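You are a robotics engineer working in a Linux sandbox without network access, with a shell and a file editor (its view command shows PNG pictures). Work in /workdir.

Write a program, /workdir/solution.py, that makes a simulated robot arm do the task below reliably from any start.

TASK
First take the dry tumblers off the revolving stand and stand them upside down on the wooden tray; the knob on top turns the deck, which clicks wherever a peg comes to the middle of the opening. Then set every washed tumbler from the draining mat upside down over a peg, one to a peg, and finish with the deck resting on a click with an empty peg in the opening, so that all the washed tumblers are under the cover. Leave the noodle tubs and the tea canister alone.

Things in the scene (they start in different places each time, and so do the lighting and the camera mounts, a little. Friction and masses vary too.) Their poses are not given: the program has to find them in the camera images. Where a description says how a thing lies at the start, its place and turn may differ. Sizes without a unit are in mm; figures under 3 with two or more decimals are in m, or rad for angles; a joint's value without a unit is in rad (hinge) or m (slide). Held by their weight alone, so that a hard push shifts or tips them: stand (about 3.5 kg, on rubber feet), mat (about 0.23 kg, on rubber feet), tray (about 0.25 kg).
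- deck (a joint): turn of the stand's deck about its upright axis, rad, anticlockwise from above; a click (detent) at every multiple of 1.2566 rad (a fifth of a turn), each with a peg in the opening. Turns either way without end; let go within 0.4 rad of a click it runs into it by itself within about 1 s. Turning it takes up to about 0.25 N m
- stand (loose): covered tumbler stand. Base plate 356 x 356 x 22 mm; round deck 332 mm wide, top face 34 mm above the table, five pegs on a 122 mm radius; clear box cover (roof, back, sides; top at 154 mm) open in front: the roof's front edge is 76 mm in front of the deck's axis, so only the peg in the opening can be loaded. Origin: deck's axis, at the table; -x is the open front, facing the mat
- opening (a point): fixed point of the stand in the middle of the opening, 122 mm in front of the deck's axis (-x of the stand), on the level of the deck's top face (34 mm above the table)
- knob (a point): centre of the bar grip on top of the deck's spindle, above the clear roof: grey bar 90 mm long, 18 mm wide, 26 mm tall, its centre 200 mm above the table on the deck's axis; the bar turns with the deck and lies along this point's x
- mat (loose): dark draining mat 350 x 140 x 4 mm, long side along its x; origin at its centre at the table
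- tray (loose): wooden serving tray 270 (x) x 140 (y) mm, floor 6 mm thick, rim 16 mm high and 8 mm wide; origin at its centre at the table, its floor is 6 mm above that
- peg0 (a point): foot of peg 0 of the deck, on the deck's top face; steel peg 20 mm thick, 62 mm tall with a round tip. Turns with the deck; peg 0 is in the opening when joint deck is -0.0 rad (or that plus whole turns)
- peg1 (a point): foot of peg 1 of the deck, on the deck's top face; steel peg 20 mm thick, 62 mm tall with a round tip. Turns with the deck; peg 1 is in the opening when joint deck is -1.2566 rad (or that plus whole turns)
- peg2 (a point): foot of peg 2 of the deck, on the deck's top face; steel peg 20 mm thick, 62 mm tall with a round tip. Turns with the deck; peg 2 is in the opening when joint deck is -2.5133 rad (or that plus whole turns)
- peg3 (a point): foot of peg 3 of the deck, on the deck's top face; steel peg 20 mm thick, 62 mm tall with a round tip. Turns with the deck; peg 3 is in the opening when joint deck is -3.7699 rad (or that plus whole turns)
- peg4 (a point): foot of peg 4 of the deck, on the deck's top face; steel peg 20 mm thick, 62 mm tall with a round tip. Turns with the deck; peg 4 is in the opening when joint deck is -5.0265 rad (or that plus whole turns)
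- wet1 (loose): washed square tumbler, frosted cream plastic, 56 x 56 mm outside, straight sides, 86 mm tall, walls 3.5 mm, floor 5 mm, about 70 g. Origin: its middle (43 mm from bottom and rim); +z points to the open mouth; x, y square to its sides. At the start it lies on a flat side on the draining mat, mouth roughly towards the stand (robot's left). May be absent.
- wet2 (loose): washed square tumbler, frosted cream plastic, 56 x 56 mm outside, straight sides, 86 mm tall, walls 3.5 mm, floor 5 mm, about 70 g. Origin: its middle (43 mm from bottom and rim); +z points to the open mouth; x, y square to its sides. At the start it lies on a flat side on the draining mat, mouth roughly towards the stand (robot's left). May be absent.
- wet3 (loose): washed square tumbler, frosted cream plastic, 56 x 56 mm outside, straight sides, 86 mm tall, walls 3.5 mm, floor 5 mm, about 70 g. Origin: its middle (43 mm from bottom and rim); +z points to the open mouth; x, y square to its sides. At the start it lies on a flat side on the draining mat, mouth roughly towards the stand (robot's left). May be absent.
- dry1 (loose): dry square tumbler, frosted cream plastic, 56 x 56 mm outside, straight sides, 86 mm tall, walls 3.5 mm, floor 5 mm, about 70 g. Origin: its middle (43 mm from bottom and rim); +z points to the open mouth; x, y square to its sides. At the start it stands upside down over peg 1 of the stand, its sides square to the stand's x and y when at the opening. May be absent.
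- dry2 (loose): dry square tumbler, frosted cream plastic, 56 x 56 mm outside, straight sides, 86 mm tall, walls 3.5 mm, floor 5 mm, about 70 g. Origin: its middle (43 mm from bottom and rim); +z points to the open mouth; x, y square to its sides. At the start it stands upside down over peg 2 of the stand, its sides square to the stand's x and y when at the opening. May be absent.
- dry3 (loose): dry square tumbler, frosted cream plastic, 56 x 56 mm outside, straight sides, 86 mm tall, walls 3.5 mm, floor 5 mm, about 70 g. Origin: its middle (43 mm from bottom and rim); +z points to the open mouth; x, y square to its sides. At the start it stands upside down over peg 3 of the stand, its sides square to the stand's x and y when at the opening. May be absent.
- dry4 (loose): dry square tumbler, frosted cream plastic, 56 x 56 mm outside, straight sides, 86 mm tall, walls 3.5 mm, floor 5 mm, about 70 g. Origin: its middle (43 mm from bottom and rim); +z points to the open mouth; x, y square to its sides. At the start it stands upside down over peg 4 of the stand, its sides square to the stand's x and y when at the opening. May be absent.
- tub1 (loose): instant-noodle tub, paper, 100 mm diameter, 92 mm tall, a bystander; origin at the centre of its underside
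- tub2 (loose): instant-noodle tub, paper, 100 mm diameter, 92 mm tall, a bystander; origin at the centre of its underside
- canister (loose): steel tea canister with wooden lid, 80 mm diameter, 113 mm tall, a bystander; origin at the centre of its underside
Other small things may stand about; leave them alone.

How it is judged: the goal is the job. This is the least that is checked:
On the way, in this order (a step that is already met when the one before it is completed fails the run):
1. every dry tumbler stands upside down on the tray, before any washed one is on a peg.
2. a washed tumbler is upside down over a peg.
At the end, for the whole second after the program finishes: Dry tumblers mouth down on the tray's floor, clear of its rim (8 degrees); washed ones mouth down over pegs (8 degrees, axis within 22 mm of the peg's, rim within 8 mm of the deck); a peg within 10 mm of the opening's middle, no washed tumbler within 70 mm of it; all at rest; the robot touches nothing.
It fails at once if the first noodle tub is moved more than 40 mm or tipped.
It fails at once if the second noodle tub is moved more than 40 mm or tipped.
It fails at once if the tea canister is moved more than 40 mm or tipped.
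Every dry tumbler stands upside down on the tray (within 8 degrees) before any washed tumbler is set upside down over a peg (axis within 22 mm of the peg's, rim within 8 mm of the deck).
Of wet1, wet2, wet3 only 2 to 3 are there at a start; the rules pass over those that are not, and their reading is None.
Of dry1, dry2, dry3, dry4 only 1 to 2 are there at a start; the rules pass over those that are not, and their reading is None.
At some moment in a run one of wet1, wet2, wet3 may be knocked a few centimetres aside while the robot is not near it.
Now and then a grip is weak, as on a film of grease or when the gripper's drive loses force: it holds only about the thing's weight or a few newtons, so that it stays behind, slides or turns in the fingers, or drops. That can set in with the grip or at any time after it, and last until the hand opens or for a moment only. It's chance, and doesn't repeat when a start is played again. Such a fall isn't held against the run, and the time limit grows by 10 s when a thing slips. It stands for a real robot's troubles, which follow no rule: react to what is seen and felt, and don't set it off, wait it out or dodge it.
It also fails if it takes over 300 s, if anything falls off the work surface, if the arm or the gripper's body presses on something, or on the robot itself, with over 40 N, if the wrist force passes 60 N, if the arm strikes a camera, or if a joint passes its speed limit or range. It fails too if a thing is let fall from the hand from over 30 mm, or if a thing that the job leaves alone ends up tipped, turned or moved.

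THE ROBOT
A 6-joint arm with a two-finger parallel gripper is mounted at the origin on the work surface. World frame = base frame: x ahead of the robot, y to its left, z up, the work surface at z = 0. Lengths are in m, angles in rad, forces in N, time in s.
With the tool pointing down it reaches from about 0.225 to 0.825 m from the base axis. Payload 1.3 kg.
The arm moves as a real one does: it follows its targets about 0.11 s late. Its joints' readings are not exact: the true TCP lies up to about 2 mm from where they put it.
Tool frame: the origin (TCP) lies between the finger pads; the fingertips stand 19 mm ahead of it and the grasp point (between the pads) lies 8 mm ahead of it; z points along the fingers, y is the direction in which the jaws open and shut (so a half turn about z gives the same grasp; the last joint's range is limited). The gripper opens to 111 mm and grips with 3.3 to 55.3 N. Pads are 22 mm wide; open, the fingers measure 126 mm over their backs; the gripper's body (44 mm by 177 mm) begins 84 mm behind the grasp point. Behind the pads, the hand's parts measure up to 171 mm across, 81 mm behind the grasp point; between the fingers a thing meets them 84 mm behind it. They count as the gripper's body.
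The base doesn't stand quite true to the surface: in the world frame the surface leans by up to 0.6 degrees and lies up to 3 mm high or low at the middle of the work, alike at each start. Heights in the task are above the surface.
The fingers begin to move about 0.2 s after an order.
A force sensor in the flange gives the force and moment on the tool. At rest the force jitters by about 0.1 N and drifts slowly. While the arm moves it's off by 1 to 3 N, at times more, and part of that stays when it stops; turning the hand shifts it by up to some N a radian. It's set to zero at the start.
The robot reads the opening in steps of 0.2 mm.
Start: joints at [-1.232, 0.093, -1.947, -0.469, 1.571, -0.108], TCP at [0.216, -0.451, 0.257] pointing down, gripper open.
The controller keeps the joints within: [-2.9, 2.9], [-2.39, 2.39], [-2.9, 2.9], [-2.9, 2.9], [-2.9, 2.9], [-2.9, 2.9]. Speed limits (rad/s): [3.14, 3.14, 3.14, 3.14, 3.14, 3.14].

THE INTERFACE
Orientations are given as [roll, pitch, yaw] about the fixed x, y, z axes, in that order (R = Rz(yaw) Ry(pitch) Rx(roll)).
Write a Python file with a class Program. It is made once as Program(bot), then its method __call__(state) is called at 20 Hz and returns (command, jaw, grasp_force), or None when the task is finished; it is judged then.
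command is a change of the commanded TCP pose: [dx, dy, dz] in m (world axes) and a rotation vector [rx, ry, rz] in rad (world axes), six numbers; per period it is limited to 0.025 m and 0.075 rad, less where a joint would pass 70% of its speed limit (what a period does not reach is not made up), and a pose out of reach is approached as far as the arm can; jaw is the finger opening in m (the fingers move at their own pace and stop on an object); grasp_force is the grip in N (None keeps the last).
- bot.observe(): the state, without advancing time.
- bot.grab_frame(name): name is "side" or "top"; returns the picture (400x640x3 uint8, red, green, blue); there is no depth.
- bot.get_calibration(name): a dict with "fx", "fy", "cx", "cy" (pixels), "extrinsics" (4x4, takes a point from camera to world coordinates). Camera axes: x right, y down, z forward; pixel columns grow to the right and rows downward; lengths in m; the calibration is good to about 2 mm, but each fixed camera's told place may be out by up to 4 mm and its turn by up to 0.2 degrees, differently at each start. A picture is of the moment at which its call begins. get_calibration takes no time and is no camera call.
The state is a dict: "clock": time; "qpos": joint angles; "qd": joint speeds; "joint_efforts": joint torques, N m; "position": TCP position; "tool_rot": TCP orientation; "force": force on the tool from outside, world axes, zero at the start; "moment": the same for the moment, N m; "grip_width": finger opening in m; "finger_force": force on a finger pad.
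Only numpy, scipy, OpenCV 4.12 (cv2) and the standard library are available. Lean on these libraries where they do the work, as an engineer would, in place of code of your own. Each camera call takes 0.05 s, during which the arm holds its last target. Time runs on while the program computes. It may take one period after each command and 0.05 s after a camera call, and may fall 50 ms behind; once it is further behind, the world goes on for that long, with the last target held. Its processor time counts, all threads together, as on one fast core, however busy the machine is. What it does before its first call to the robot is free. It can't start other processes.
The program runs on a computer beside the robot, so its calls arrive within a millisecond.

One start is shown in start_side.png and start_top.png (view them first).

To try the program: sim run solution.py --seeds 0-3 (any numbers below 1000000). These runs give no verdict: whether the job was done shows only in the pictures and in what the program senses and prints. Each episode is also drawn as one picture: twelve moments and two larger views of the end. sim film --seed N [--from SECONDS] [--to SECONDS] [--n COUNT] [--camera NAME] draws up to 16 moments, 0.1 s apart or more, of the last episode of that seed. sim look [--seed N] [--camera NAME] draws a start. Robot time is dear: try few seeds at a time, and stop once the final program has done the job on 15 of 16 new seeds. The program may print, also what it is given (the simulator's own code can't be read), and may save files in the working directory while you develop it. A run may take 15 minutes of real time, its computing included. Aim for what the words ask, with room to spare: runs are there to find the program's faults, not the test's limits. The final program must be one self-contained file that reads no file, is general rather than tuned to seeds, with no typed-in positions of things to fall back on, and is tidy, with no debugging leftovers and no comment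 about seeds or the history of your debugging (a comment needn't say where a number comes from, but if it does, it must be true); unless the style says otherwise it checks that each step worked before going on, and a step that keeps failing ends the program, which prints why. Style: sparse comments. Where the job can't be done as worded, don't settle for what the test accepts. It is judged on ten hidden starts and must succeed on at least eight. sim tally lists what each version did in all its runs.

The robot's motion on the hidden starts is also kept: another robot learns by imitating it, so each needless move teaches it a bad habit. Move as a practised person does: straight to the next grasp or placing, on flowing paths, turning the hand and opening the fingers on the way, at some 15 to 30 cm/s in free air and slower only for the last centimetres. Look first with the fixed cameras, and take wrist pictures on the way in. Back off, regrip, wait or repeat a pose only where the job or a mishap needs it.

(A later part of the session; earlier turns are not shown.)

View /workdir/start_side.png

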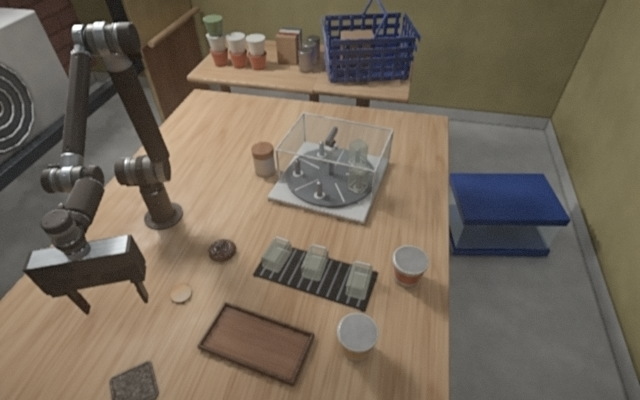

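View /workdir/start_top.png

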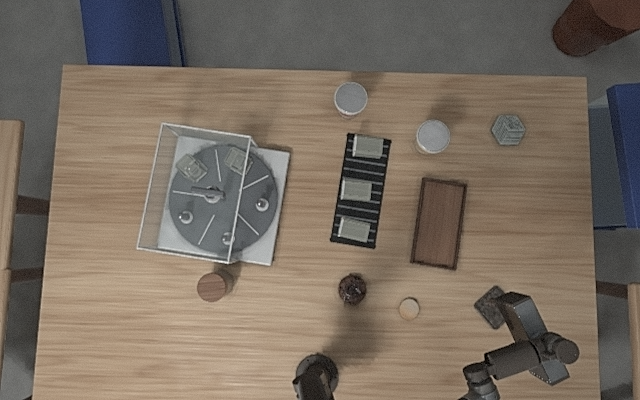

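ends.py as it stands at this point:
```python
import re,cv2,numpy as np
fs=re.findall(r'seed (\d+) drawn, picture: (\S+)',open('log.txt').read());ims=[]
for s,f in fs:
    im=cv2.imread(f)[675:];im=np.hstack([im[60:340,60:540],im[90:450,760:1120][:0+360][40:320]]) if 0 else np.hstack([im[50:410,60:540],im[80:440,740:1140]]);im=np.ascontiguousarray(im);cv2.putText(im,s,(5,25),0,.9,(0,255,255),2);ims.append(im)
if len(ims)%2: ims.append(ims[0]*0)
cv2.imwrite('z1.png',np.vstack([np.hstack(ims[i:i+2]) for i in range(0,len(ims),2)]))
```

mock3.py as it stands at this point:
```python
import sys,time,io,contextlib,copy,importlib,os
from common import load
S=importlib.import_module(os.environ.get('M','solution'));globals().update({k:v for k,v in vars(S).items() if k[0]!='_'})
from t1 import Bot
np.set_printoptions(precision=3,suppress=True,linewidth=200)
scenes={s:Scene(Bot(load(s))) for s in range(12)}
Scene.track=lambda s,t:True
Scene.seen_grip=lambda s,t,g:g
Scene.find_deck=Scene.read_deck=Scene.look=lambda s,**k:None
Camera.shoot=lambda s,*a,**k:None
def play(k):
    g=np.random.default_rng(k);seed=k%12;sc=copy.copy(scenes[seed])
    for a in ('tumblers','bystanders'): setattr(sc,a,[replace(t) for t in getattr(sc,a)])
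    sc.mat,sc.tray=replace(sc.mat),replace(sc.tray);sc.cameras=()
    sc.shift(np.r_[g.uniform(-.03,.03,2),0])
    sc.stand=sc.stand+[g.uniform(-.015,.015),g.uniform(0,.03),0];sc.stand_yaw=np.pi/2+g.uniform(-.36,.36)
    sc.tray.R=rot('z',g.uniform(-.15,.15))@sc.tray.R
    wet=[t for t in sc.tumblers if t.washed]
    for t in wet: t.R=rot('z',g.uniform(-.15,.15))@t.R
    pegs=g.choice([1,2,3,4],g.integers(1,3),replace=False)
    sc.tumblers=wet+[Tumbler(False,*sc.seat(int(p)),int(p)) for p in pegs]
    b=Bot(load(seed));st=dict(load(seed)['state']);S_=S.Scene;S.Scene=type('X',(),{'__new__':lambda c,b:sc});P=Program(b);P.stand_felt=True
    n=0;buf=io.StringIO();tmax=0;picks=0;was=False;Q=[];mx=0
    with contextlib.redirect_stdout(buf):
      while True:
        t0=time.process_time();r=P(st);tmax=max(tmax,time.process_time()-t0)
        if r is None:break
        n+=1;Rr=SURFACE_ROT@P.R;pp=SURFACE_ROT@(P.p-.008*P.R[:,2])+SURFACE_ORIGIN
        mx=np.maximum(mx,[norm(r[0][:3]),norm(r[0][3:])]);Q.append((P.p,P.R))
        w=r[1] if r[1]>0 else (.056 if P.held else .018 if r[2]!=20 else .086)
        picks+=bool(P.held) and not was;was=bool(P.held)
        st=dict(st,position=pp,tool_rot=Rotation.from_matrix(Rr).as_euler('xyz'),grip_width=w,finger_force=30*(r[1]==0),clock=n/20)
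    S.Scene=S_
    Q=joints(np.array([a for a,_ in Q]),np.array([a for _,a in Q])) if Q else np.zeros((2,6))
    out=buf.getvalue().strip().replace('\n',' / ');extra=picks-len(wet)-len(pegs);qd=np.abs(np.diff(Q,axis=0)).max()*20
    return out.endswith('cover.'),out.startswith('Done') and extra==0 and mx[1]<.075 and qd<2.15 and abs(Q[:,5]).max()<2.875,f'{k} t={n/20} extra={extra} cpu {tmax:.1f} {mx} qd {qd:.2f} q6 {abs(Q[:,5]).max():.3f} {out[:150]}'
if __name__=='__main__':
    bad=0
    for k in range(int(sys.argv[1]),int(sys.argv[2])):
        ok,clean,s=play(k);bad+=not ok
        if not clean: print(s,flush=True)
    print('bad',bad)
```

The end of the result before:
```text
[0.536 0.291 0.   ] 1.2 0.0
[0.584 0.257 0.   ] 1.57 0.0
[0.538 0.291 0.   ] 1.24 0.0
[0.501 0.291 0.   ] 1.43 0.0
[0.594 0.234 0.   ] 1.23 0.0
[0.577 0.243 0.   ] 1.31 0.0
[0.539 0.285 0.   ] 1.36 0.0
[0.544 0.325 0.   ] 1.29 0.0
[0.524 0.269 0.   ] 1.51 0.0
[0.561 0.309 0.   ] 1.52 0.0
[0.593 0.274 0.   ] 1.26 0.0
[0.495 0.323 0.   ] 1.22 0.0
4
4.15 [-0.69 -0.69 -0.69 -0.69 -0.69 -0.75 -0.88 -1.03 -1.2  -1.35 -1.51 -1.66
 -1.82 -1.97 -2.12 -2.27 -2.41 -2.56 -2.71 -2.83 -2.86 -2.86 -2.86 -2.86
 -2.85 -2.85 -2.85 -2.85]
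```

```bash
cd /workdir; sed -i 's/np.pi\/2+g.uniform(-.36,.36)/g.uniform(1.1,1.67)/' mock3.py; export OMP_NUM_THREADS=1 OPENBLAS_NUM_THREADS=1
(M=sol_before203 python3 mock3.py 0 250 > m_old.txt 2>&1 &) ; for i in 0 1 2; do python3 mock3.py $((i*250)) $((i*250+250)) > m_$i.txt 2>&1 & done; wait; sleep 20; echo OLD; tail -20 m_old.txt; echo NEW; cat m_[012].txt | tail -70
```

```text
OLD
bad 0
NEW
bad 0
bad 0
bad 0
```

```bash
cd /workdir; export OMP_NUM_THREADS=1 OPENBLAS_NUM_THREADS=1
for i in 1 2; do M=sol_before203 python3 mock3.py $((i*500)) $((i*500+500)) > mo_$i.txt 2>&1 & python3 mock3.py $((i*500)) $((i*500+500)) > m_$i.txt 2>&1 & done; wait; echo OLD; cat mo_[12].txt; echo NEW; cat m_[12].txt
```

```text
OLD
bad 0
bad 0
NEW
bad 0
bad 0
```

```bash
cd /workdir; sim run solution.py --seeds 203 | grep -v drawn; sim run solution.py --seeds 300-307 > log.txt; grep -v drawn log.txt; python3 ends.py
```

```text
seed 203: ran (53.02 s, 0.87 s of it while the program computed)
  peaks (forces smoothed over 0.04 s; joint_speed as a share of its limit): {'wrist_N': 13.14, 'joint_speed': 0.53}
  printed:
    Done: dry tumblers on the tray, washed ones under the cover.
1 run
seed 300: ran (66.86 s, 0.86 s of it while the program computed)
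  peaks (forces smoothed over 0.04 s; joint_speed as a share of its limit): {'wrist_N': 13.36, 'joint_speed': 0.53}
  printed:
    Done: dry tumblers on the tray, washed ones under the cover.
seed 301: ran (41.43 s, 0.53 s of it while the program computed)
  peaks (forces smoothed over 0.04 s; joint_speed as a share of its limit): {'wrist_N': 17.63, 'joint_speed': 0.5}
  printed:
    Done: dry tumblers on the tray, washed ones under the cover.
seed 302: ran (57.4 s, 0.8 s of it while the program computed)
  peaks (forces smoothed over 0.04 s; joint_speed as a share of its limit): {'wrist_N': 17.95, 'joint_speed': 0.51}
  printed:
    10.8 s: the tumbler has left the fingers
    Done: dry tumblers on the tray, washed ones under the cover.
seed 303: ran (53.21 s, 0.61 s of it while the program computed)
  peaks (forces smoothed over 0.04 s; joint_speed as a share of its limit): {'wrist_N': 6.93, 'joint_speed': 0.53}
  printed:
    Done: dry tumblers on the tray, washed ones under the cover.
seed 304: ran (68.25 s, 0.9 s of it while the program computed)
  peaks (forces smoothed over 0.04 s; joint_speed as a share of its limit): {'wrist_N': 13.08, 'joint_speed': 0.52}
  printed:
    Done: dry tumblers on the tray, washed ones under the cover.
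seed 305: ran (55.93 s, 0.92 s of it while the program computed)
  peaks (forces smoothed over 0.04 s; joint_speed as a share of its limit): {'wrist_N': 13.3, 'joint_speed': 0.53}
  printed:
    22.5 s: the tumbler has left the fingers
    Done: dry tumblers on the tray, washed ones under the cover.
seed 306: ran (53.82 s, 0.57 s of it while the program computed)
  peaks (forces smoothed over 0.04 s; joint_speed as a share of its limit): {'wrist_N': 11.87, 'joint_speed': 0.54}
  printed:
    Done: dry tumblers on the tray, washed ones under the cover.
seed 307: ran (53.25 s, 0.65 s of it while the program computed)
  peaks (forces smoothed over 0.04 s; joint_speed as a share of its limit): {'wrist_N': 16.27, 'joint_speed': 0.55}
  printed:
    Done: dry tumblers on the tray, washed ones under the cover.
8 run
```

View /workdir/z1.png

```bash
cd /workdir; sim film --seed 302 --from 8.5 --to 16 --n 16 --camera side; sim film --seed 305 --from 20.5 --to 28 --n 16 --camera side; sim tally | tail -20
```

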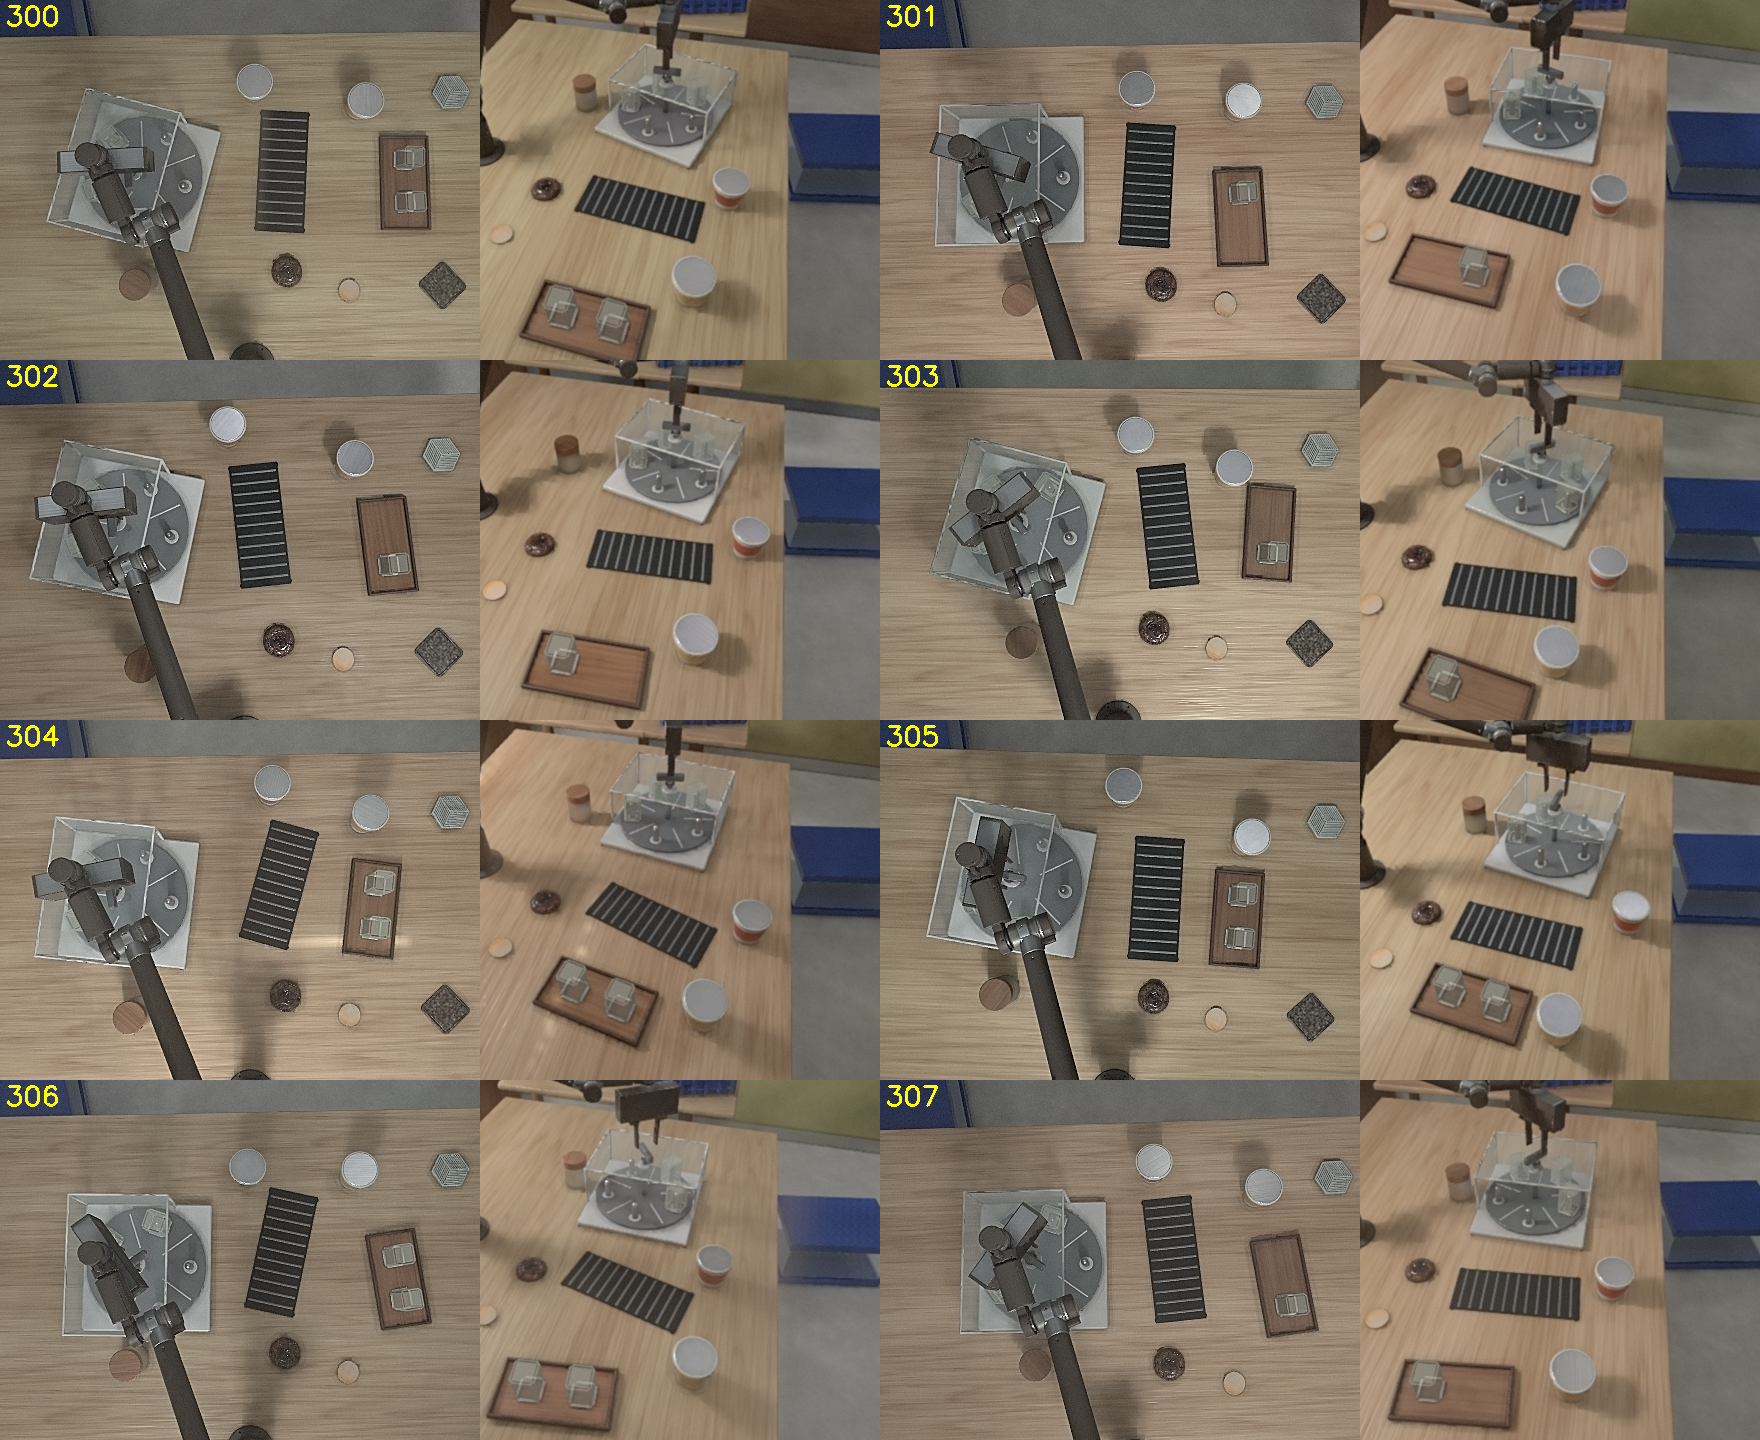

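```text
picture: /workdir/pics/part_6_302.png
picture: /workdir/pics/part_7_305.png
versions 1-5: 20 runs
version 6, dev.py: 1 runs, on seeds 2; peak wrist force 17 N, highest fall 64 mm, largest shift of a thing to be left alone 0 mm
version 7, dev.py: 4 runs, on seeds 5-8; peak wrist force 15 N, highest fall 88 mm, largest shift of a thing to be left alone 0 mm
version 8, dev.py: 4 runs, on seeds 5,7,9-10; peak wrist force 22 N, highest fall 108 mm, largest shift of a thing to be left alone 1 mm
version 9, dev.py: 2 runs, on seeds 2,4; peak wrist force 16 N, highest fall 5 mm, largest shift of a thing to be left alone 0 mm
version 10, dev.py: 2 runs, on seeds 11-12; peak wrist force 10 N, highest fall 0 mm, largest shift of a thing to be left alone 0 mm
version 11, solution.py: 8 runs, on seeds 100-107; peak wrist force 26 N, highest fall 0 mm, largest shift of a thing to be left alone 0 mm
version 12, dev.py: 1 runs, on seeds 105; peak wrist force 26 N, highest fall 0 mm, largest shift of a thing to be left alone 0 mm
version 13, dev.py: 1 runs, on seeds 105; peak wrist force 23 N, highest fall 0 mm, largest shift of a thing to be left alone 0 mm
version 14, dev.py: 1 runs, on seeds 105; peak wrist force 29 N, highest fall 0 mm, largest shift of a thing to be left alone 0 mm
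version 15, solution.py: 8 runs, on seeds 200-207; peak wrist force 20 N, highest fall 0 mm, largest shift of a thing to be left alone 0 mm
version 16, dev.py: 1 runs, on seeds 203; peak wrist force 9 N, highest fall 0 mm, largest shift of a thing to be left alone 0 mm
version 17, solution.py as it stands: 9 runs, on seeds 203,300-307; peak wrist force 18 N, highest fall 0 mm, largest shift of a thing to be left alone 0 mm
```

View /workdir/pics/part_6_302.png

View /workdir/pics/part_7_305.png

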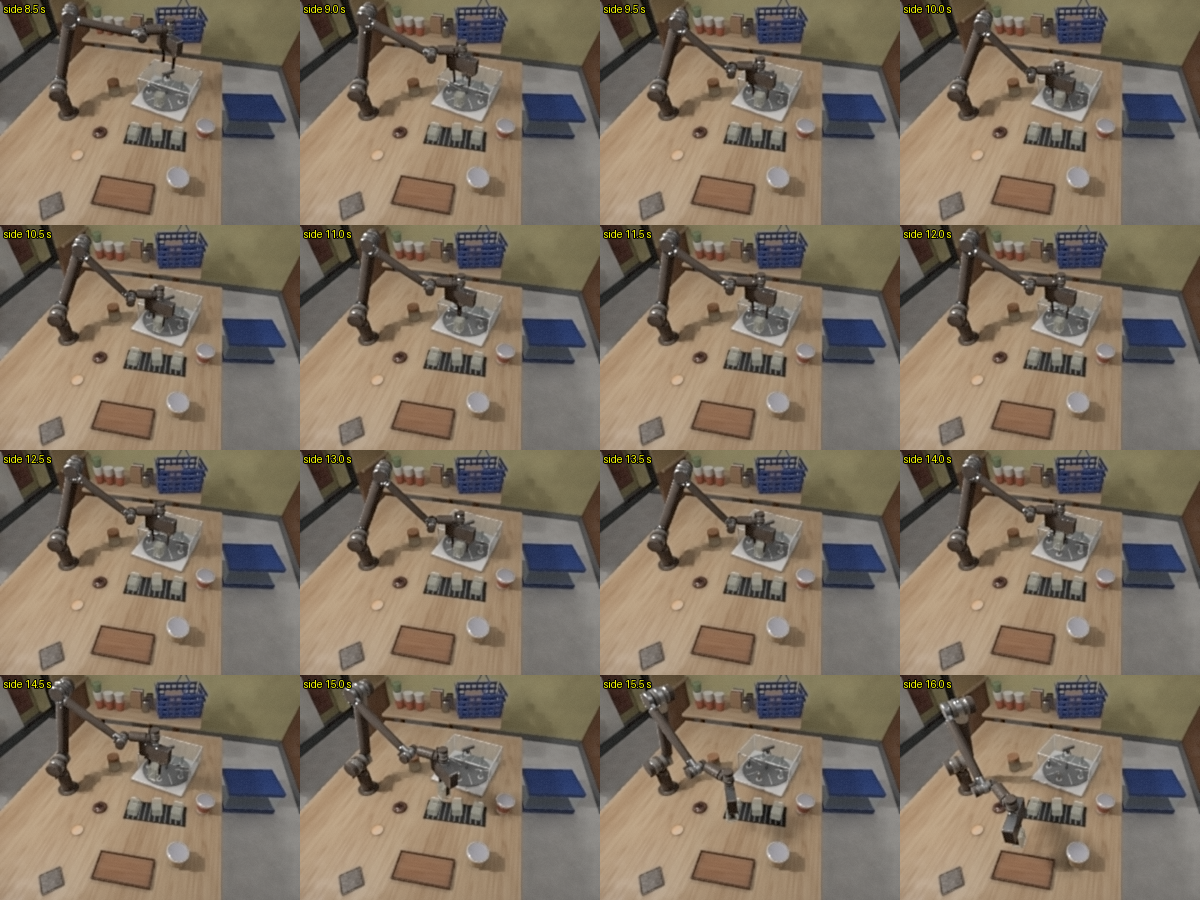

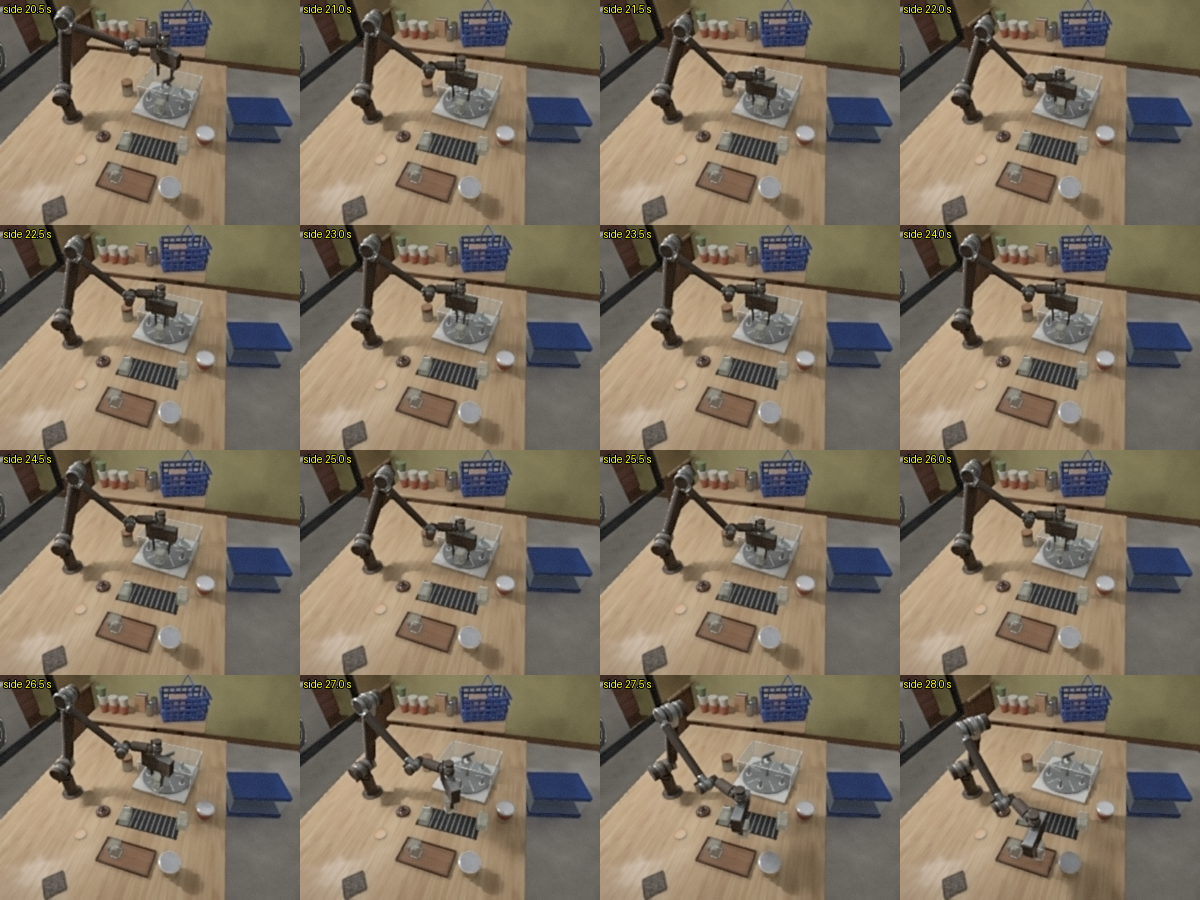

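```bash
cd /workdir; sim run solution.py --seeds 308-315 > log.txt; grep -v drawn log.txt; python3 ends.py; sim tally | tail -1; awk 'length>120' solution.py
```

```text
seed 308: ran (53.03 s, 0.62 s of it while the program computed)
  peaks (forces smoothed over 0.04 s; joint_speed as a share of its limit): {'wrist_N': 15.6, 'joint_speed': 0.51}
  printed:
    Done: dry tumblers on the tray, washed ones under the cover.
seed 309: ran (65.83 s, 0.88 s of it while the program computed)
  peaks (forces smoothed over 0.04 s; joint_speed as a share of its limit): {'wrist_N': 18.21, 'joint_speed': 0.51}
  printed:
    Done: dry tumblers on the tray, washed ones under the cover.
seed 310: ran (54.69 s, 0.59 s of it while the program computed)
  peaks (forces smoothed over 0.04 s; joint_speed as a share of its limit): {'wrist_N': 19.15, 'joint_speed': 0.5}
  printed:
    Done: dry tumblers on the tray, washed ones under the cover.
seed 311: ran (54.31 s, 0.66 s of it while the program computed)
  peaks (forces smoothed over 0.04 s; joint_speed as a share of its limit): {'wrist_N': 13.6, 'joint_speed': 0.5}
  printed:
    Done: dry tumblers on the tray, washed ones under the cover.
seed 312: ran (64.96 s, 1.11 s of it while the program computed)
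  peaks (forces smoothed over 0.04 s; joint_speed as a share of its limit): {'wrist_N': 10.76, 'joint_speed': 0.54}
  printed:
    Done: dry tumblers on the tray, washed ones under the cover.
seed 313: ran (64.85 s, 0.85 s of it while the program computed)
  peaks (forces smoothed over 0.04 s; joint_speed as a share of its limit): {'wrist_N': 15.82, 'joint_speed': 0.53}
  printed:
    44.1 s: the tumbler has shifted in the fingers
    Done: dry tumblers on the tray, washed ones under the cover.
seed 314: ran (39.5 s, 0.55 s of it while the program computed)
  peaks (forces smoothed over 0.04 s; joint_speed as a share of its limit): {'wrist_N': 12.77, 'joint_speed': 0.52}
  printed:
    Done: dry tumblers on the tray, washed ones under the cover.
seed 315: ran (39.69 s, 0.54 s of it while the program computed)
  peaks (forces smoothed over 0.04 s; joint_speed as a share of its limit): {'wrist_N': 13.65, 'joint_speed': 0.53}
  printed:
    Done: dry tumblers on the tray, washed ones under the cover.
8 run
version 17, solution.py as it stands: 17 runs, on seeds 203,300-315; peak wrist force 19 N, highest fall 0 mm, largest shift of a thing to be left alone 0 mm
```

View /workdir/z1.png

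```bash
cd /workdir; sim film --seed 313 --from 40.5 --to 51 --n 16 --camera side; grep -nE "open\(|pickle|dbg|seed|import " solution.py
```

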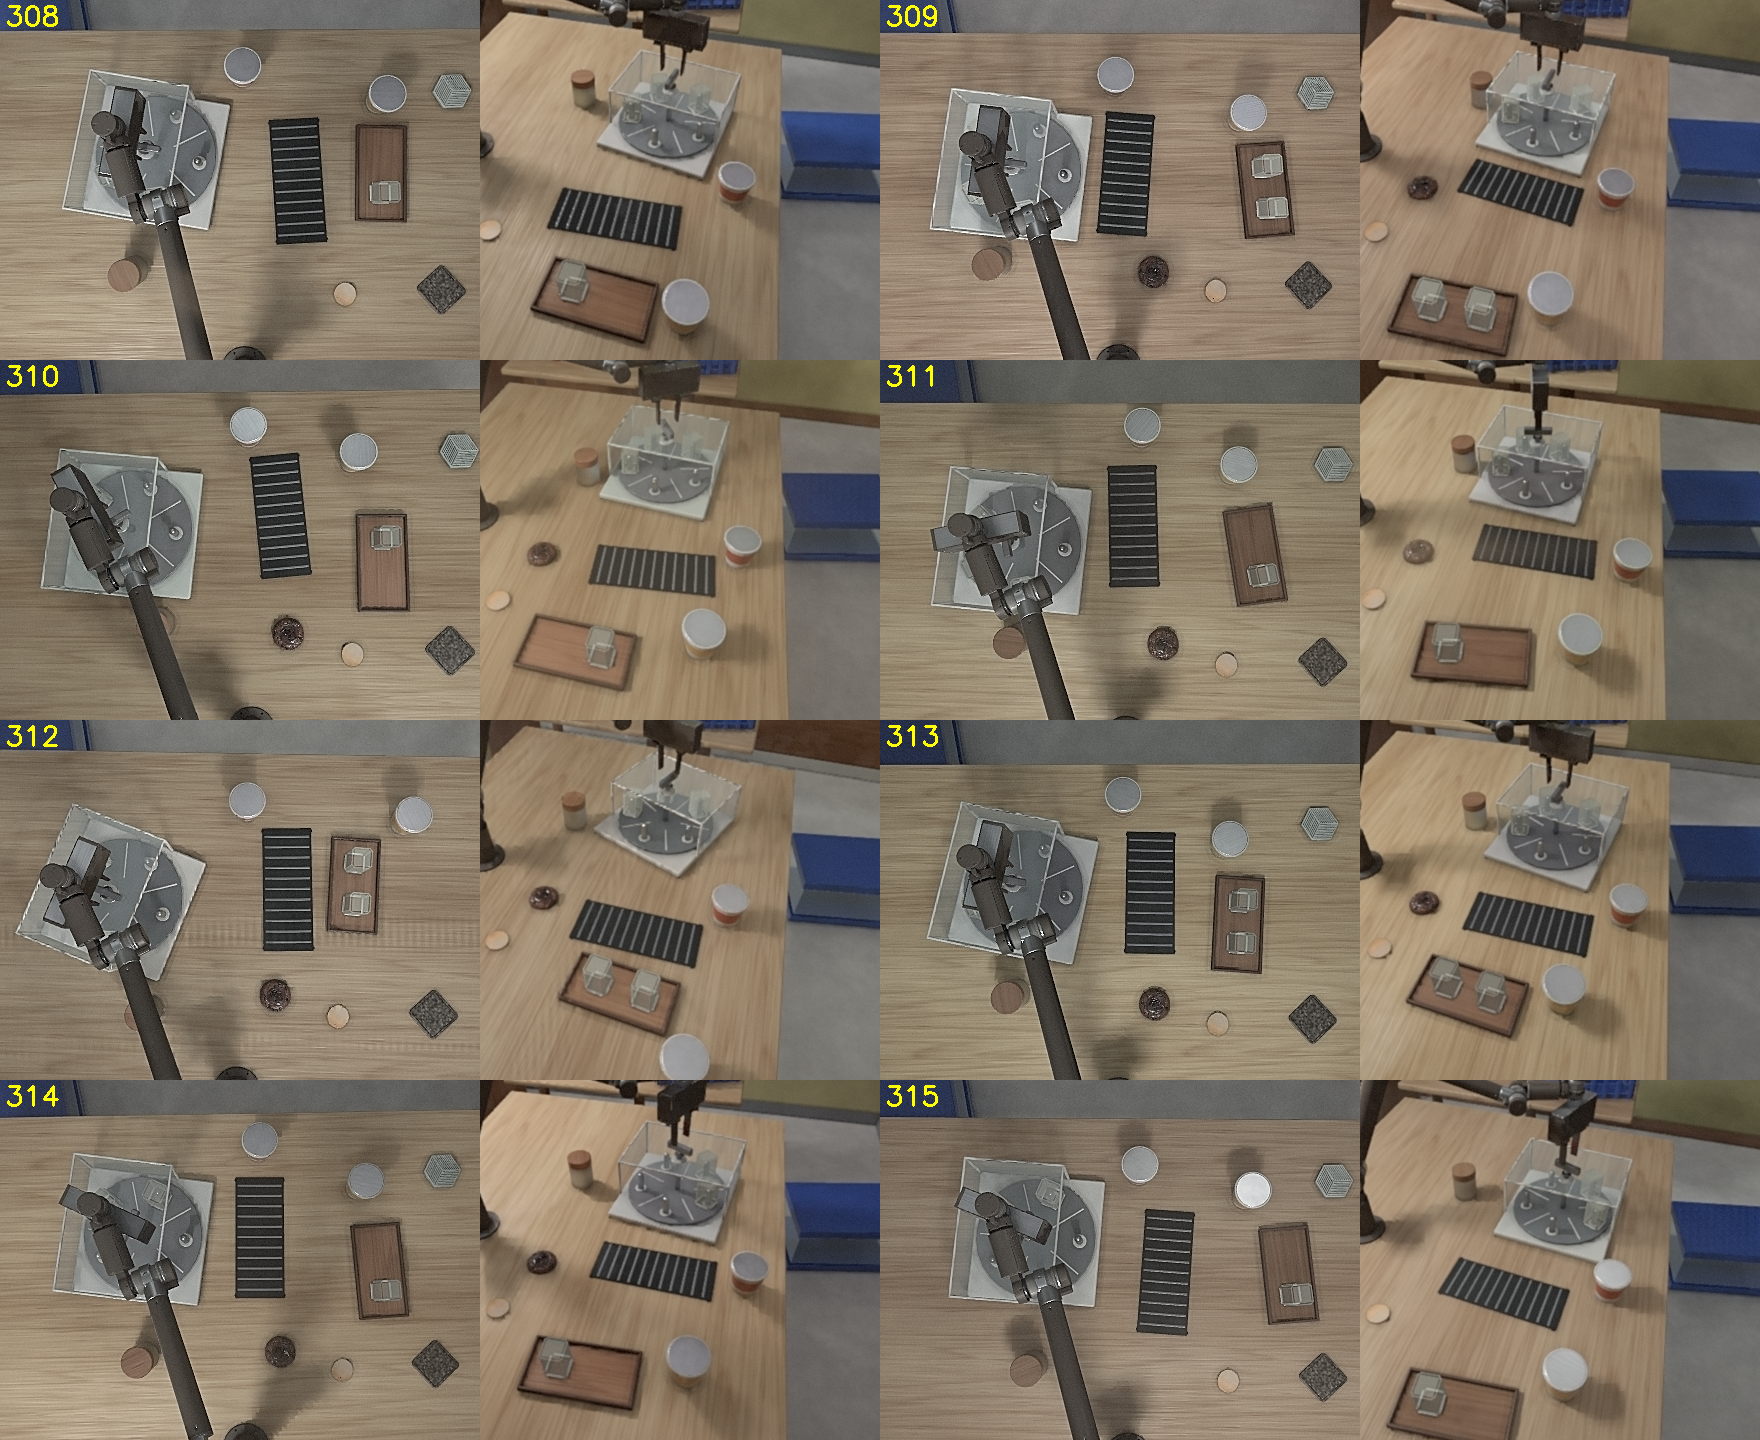

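```text
picture: /workdir/pics/part_8_313.png
5:from collections import Counter, deque
6:from dataclasses import dataclass, replace
7:from itertools import chain, islice, product
9:import cv2
10:import numpy as np
11:from scipy.interpolate import BSpline
12:from scipy.ndimage import gaussian_filter1d, minimum_filter1d
13:from scipy.optimize import differential_evolution
14:from scipy.spatial.transform import Rotation, Slerp
```

View /workdir/pics/part_8_313.png

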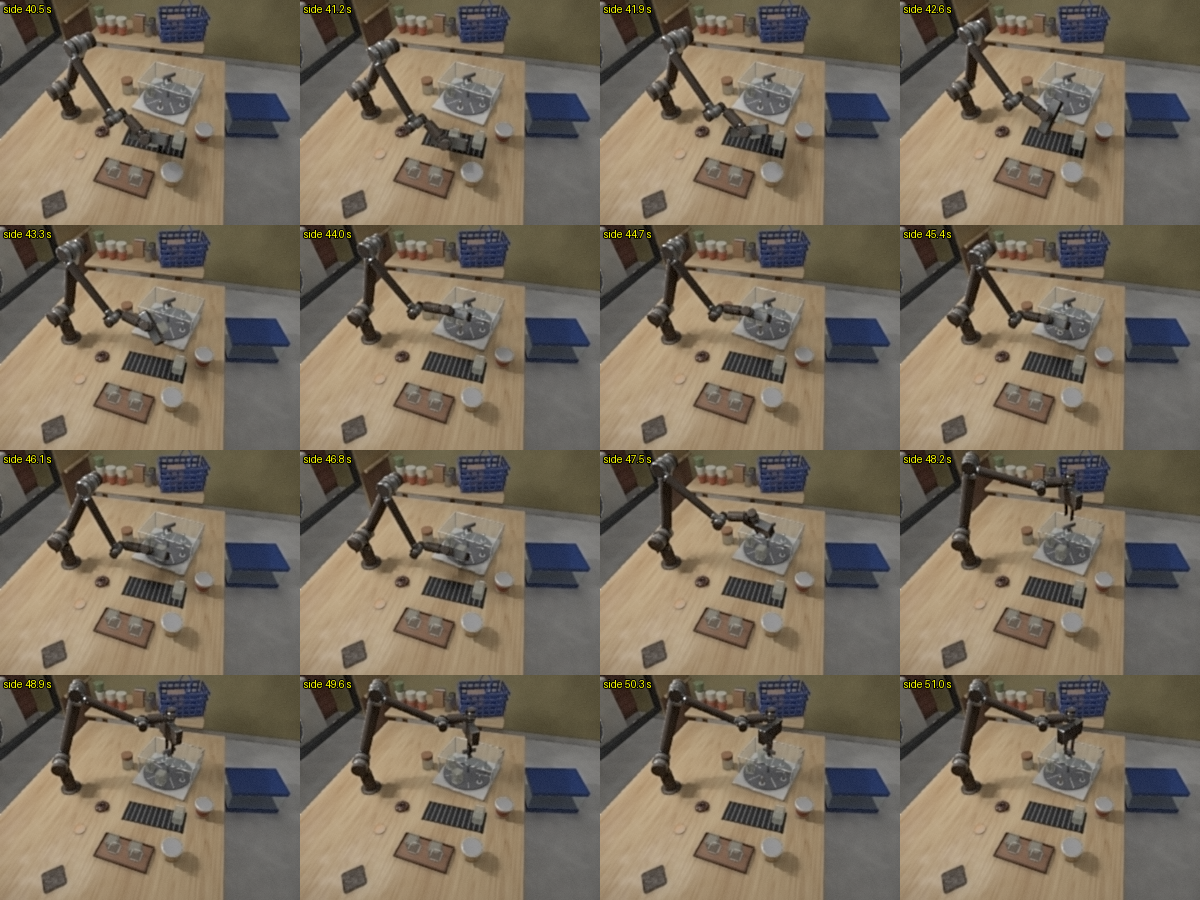

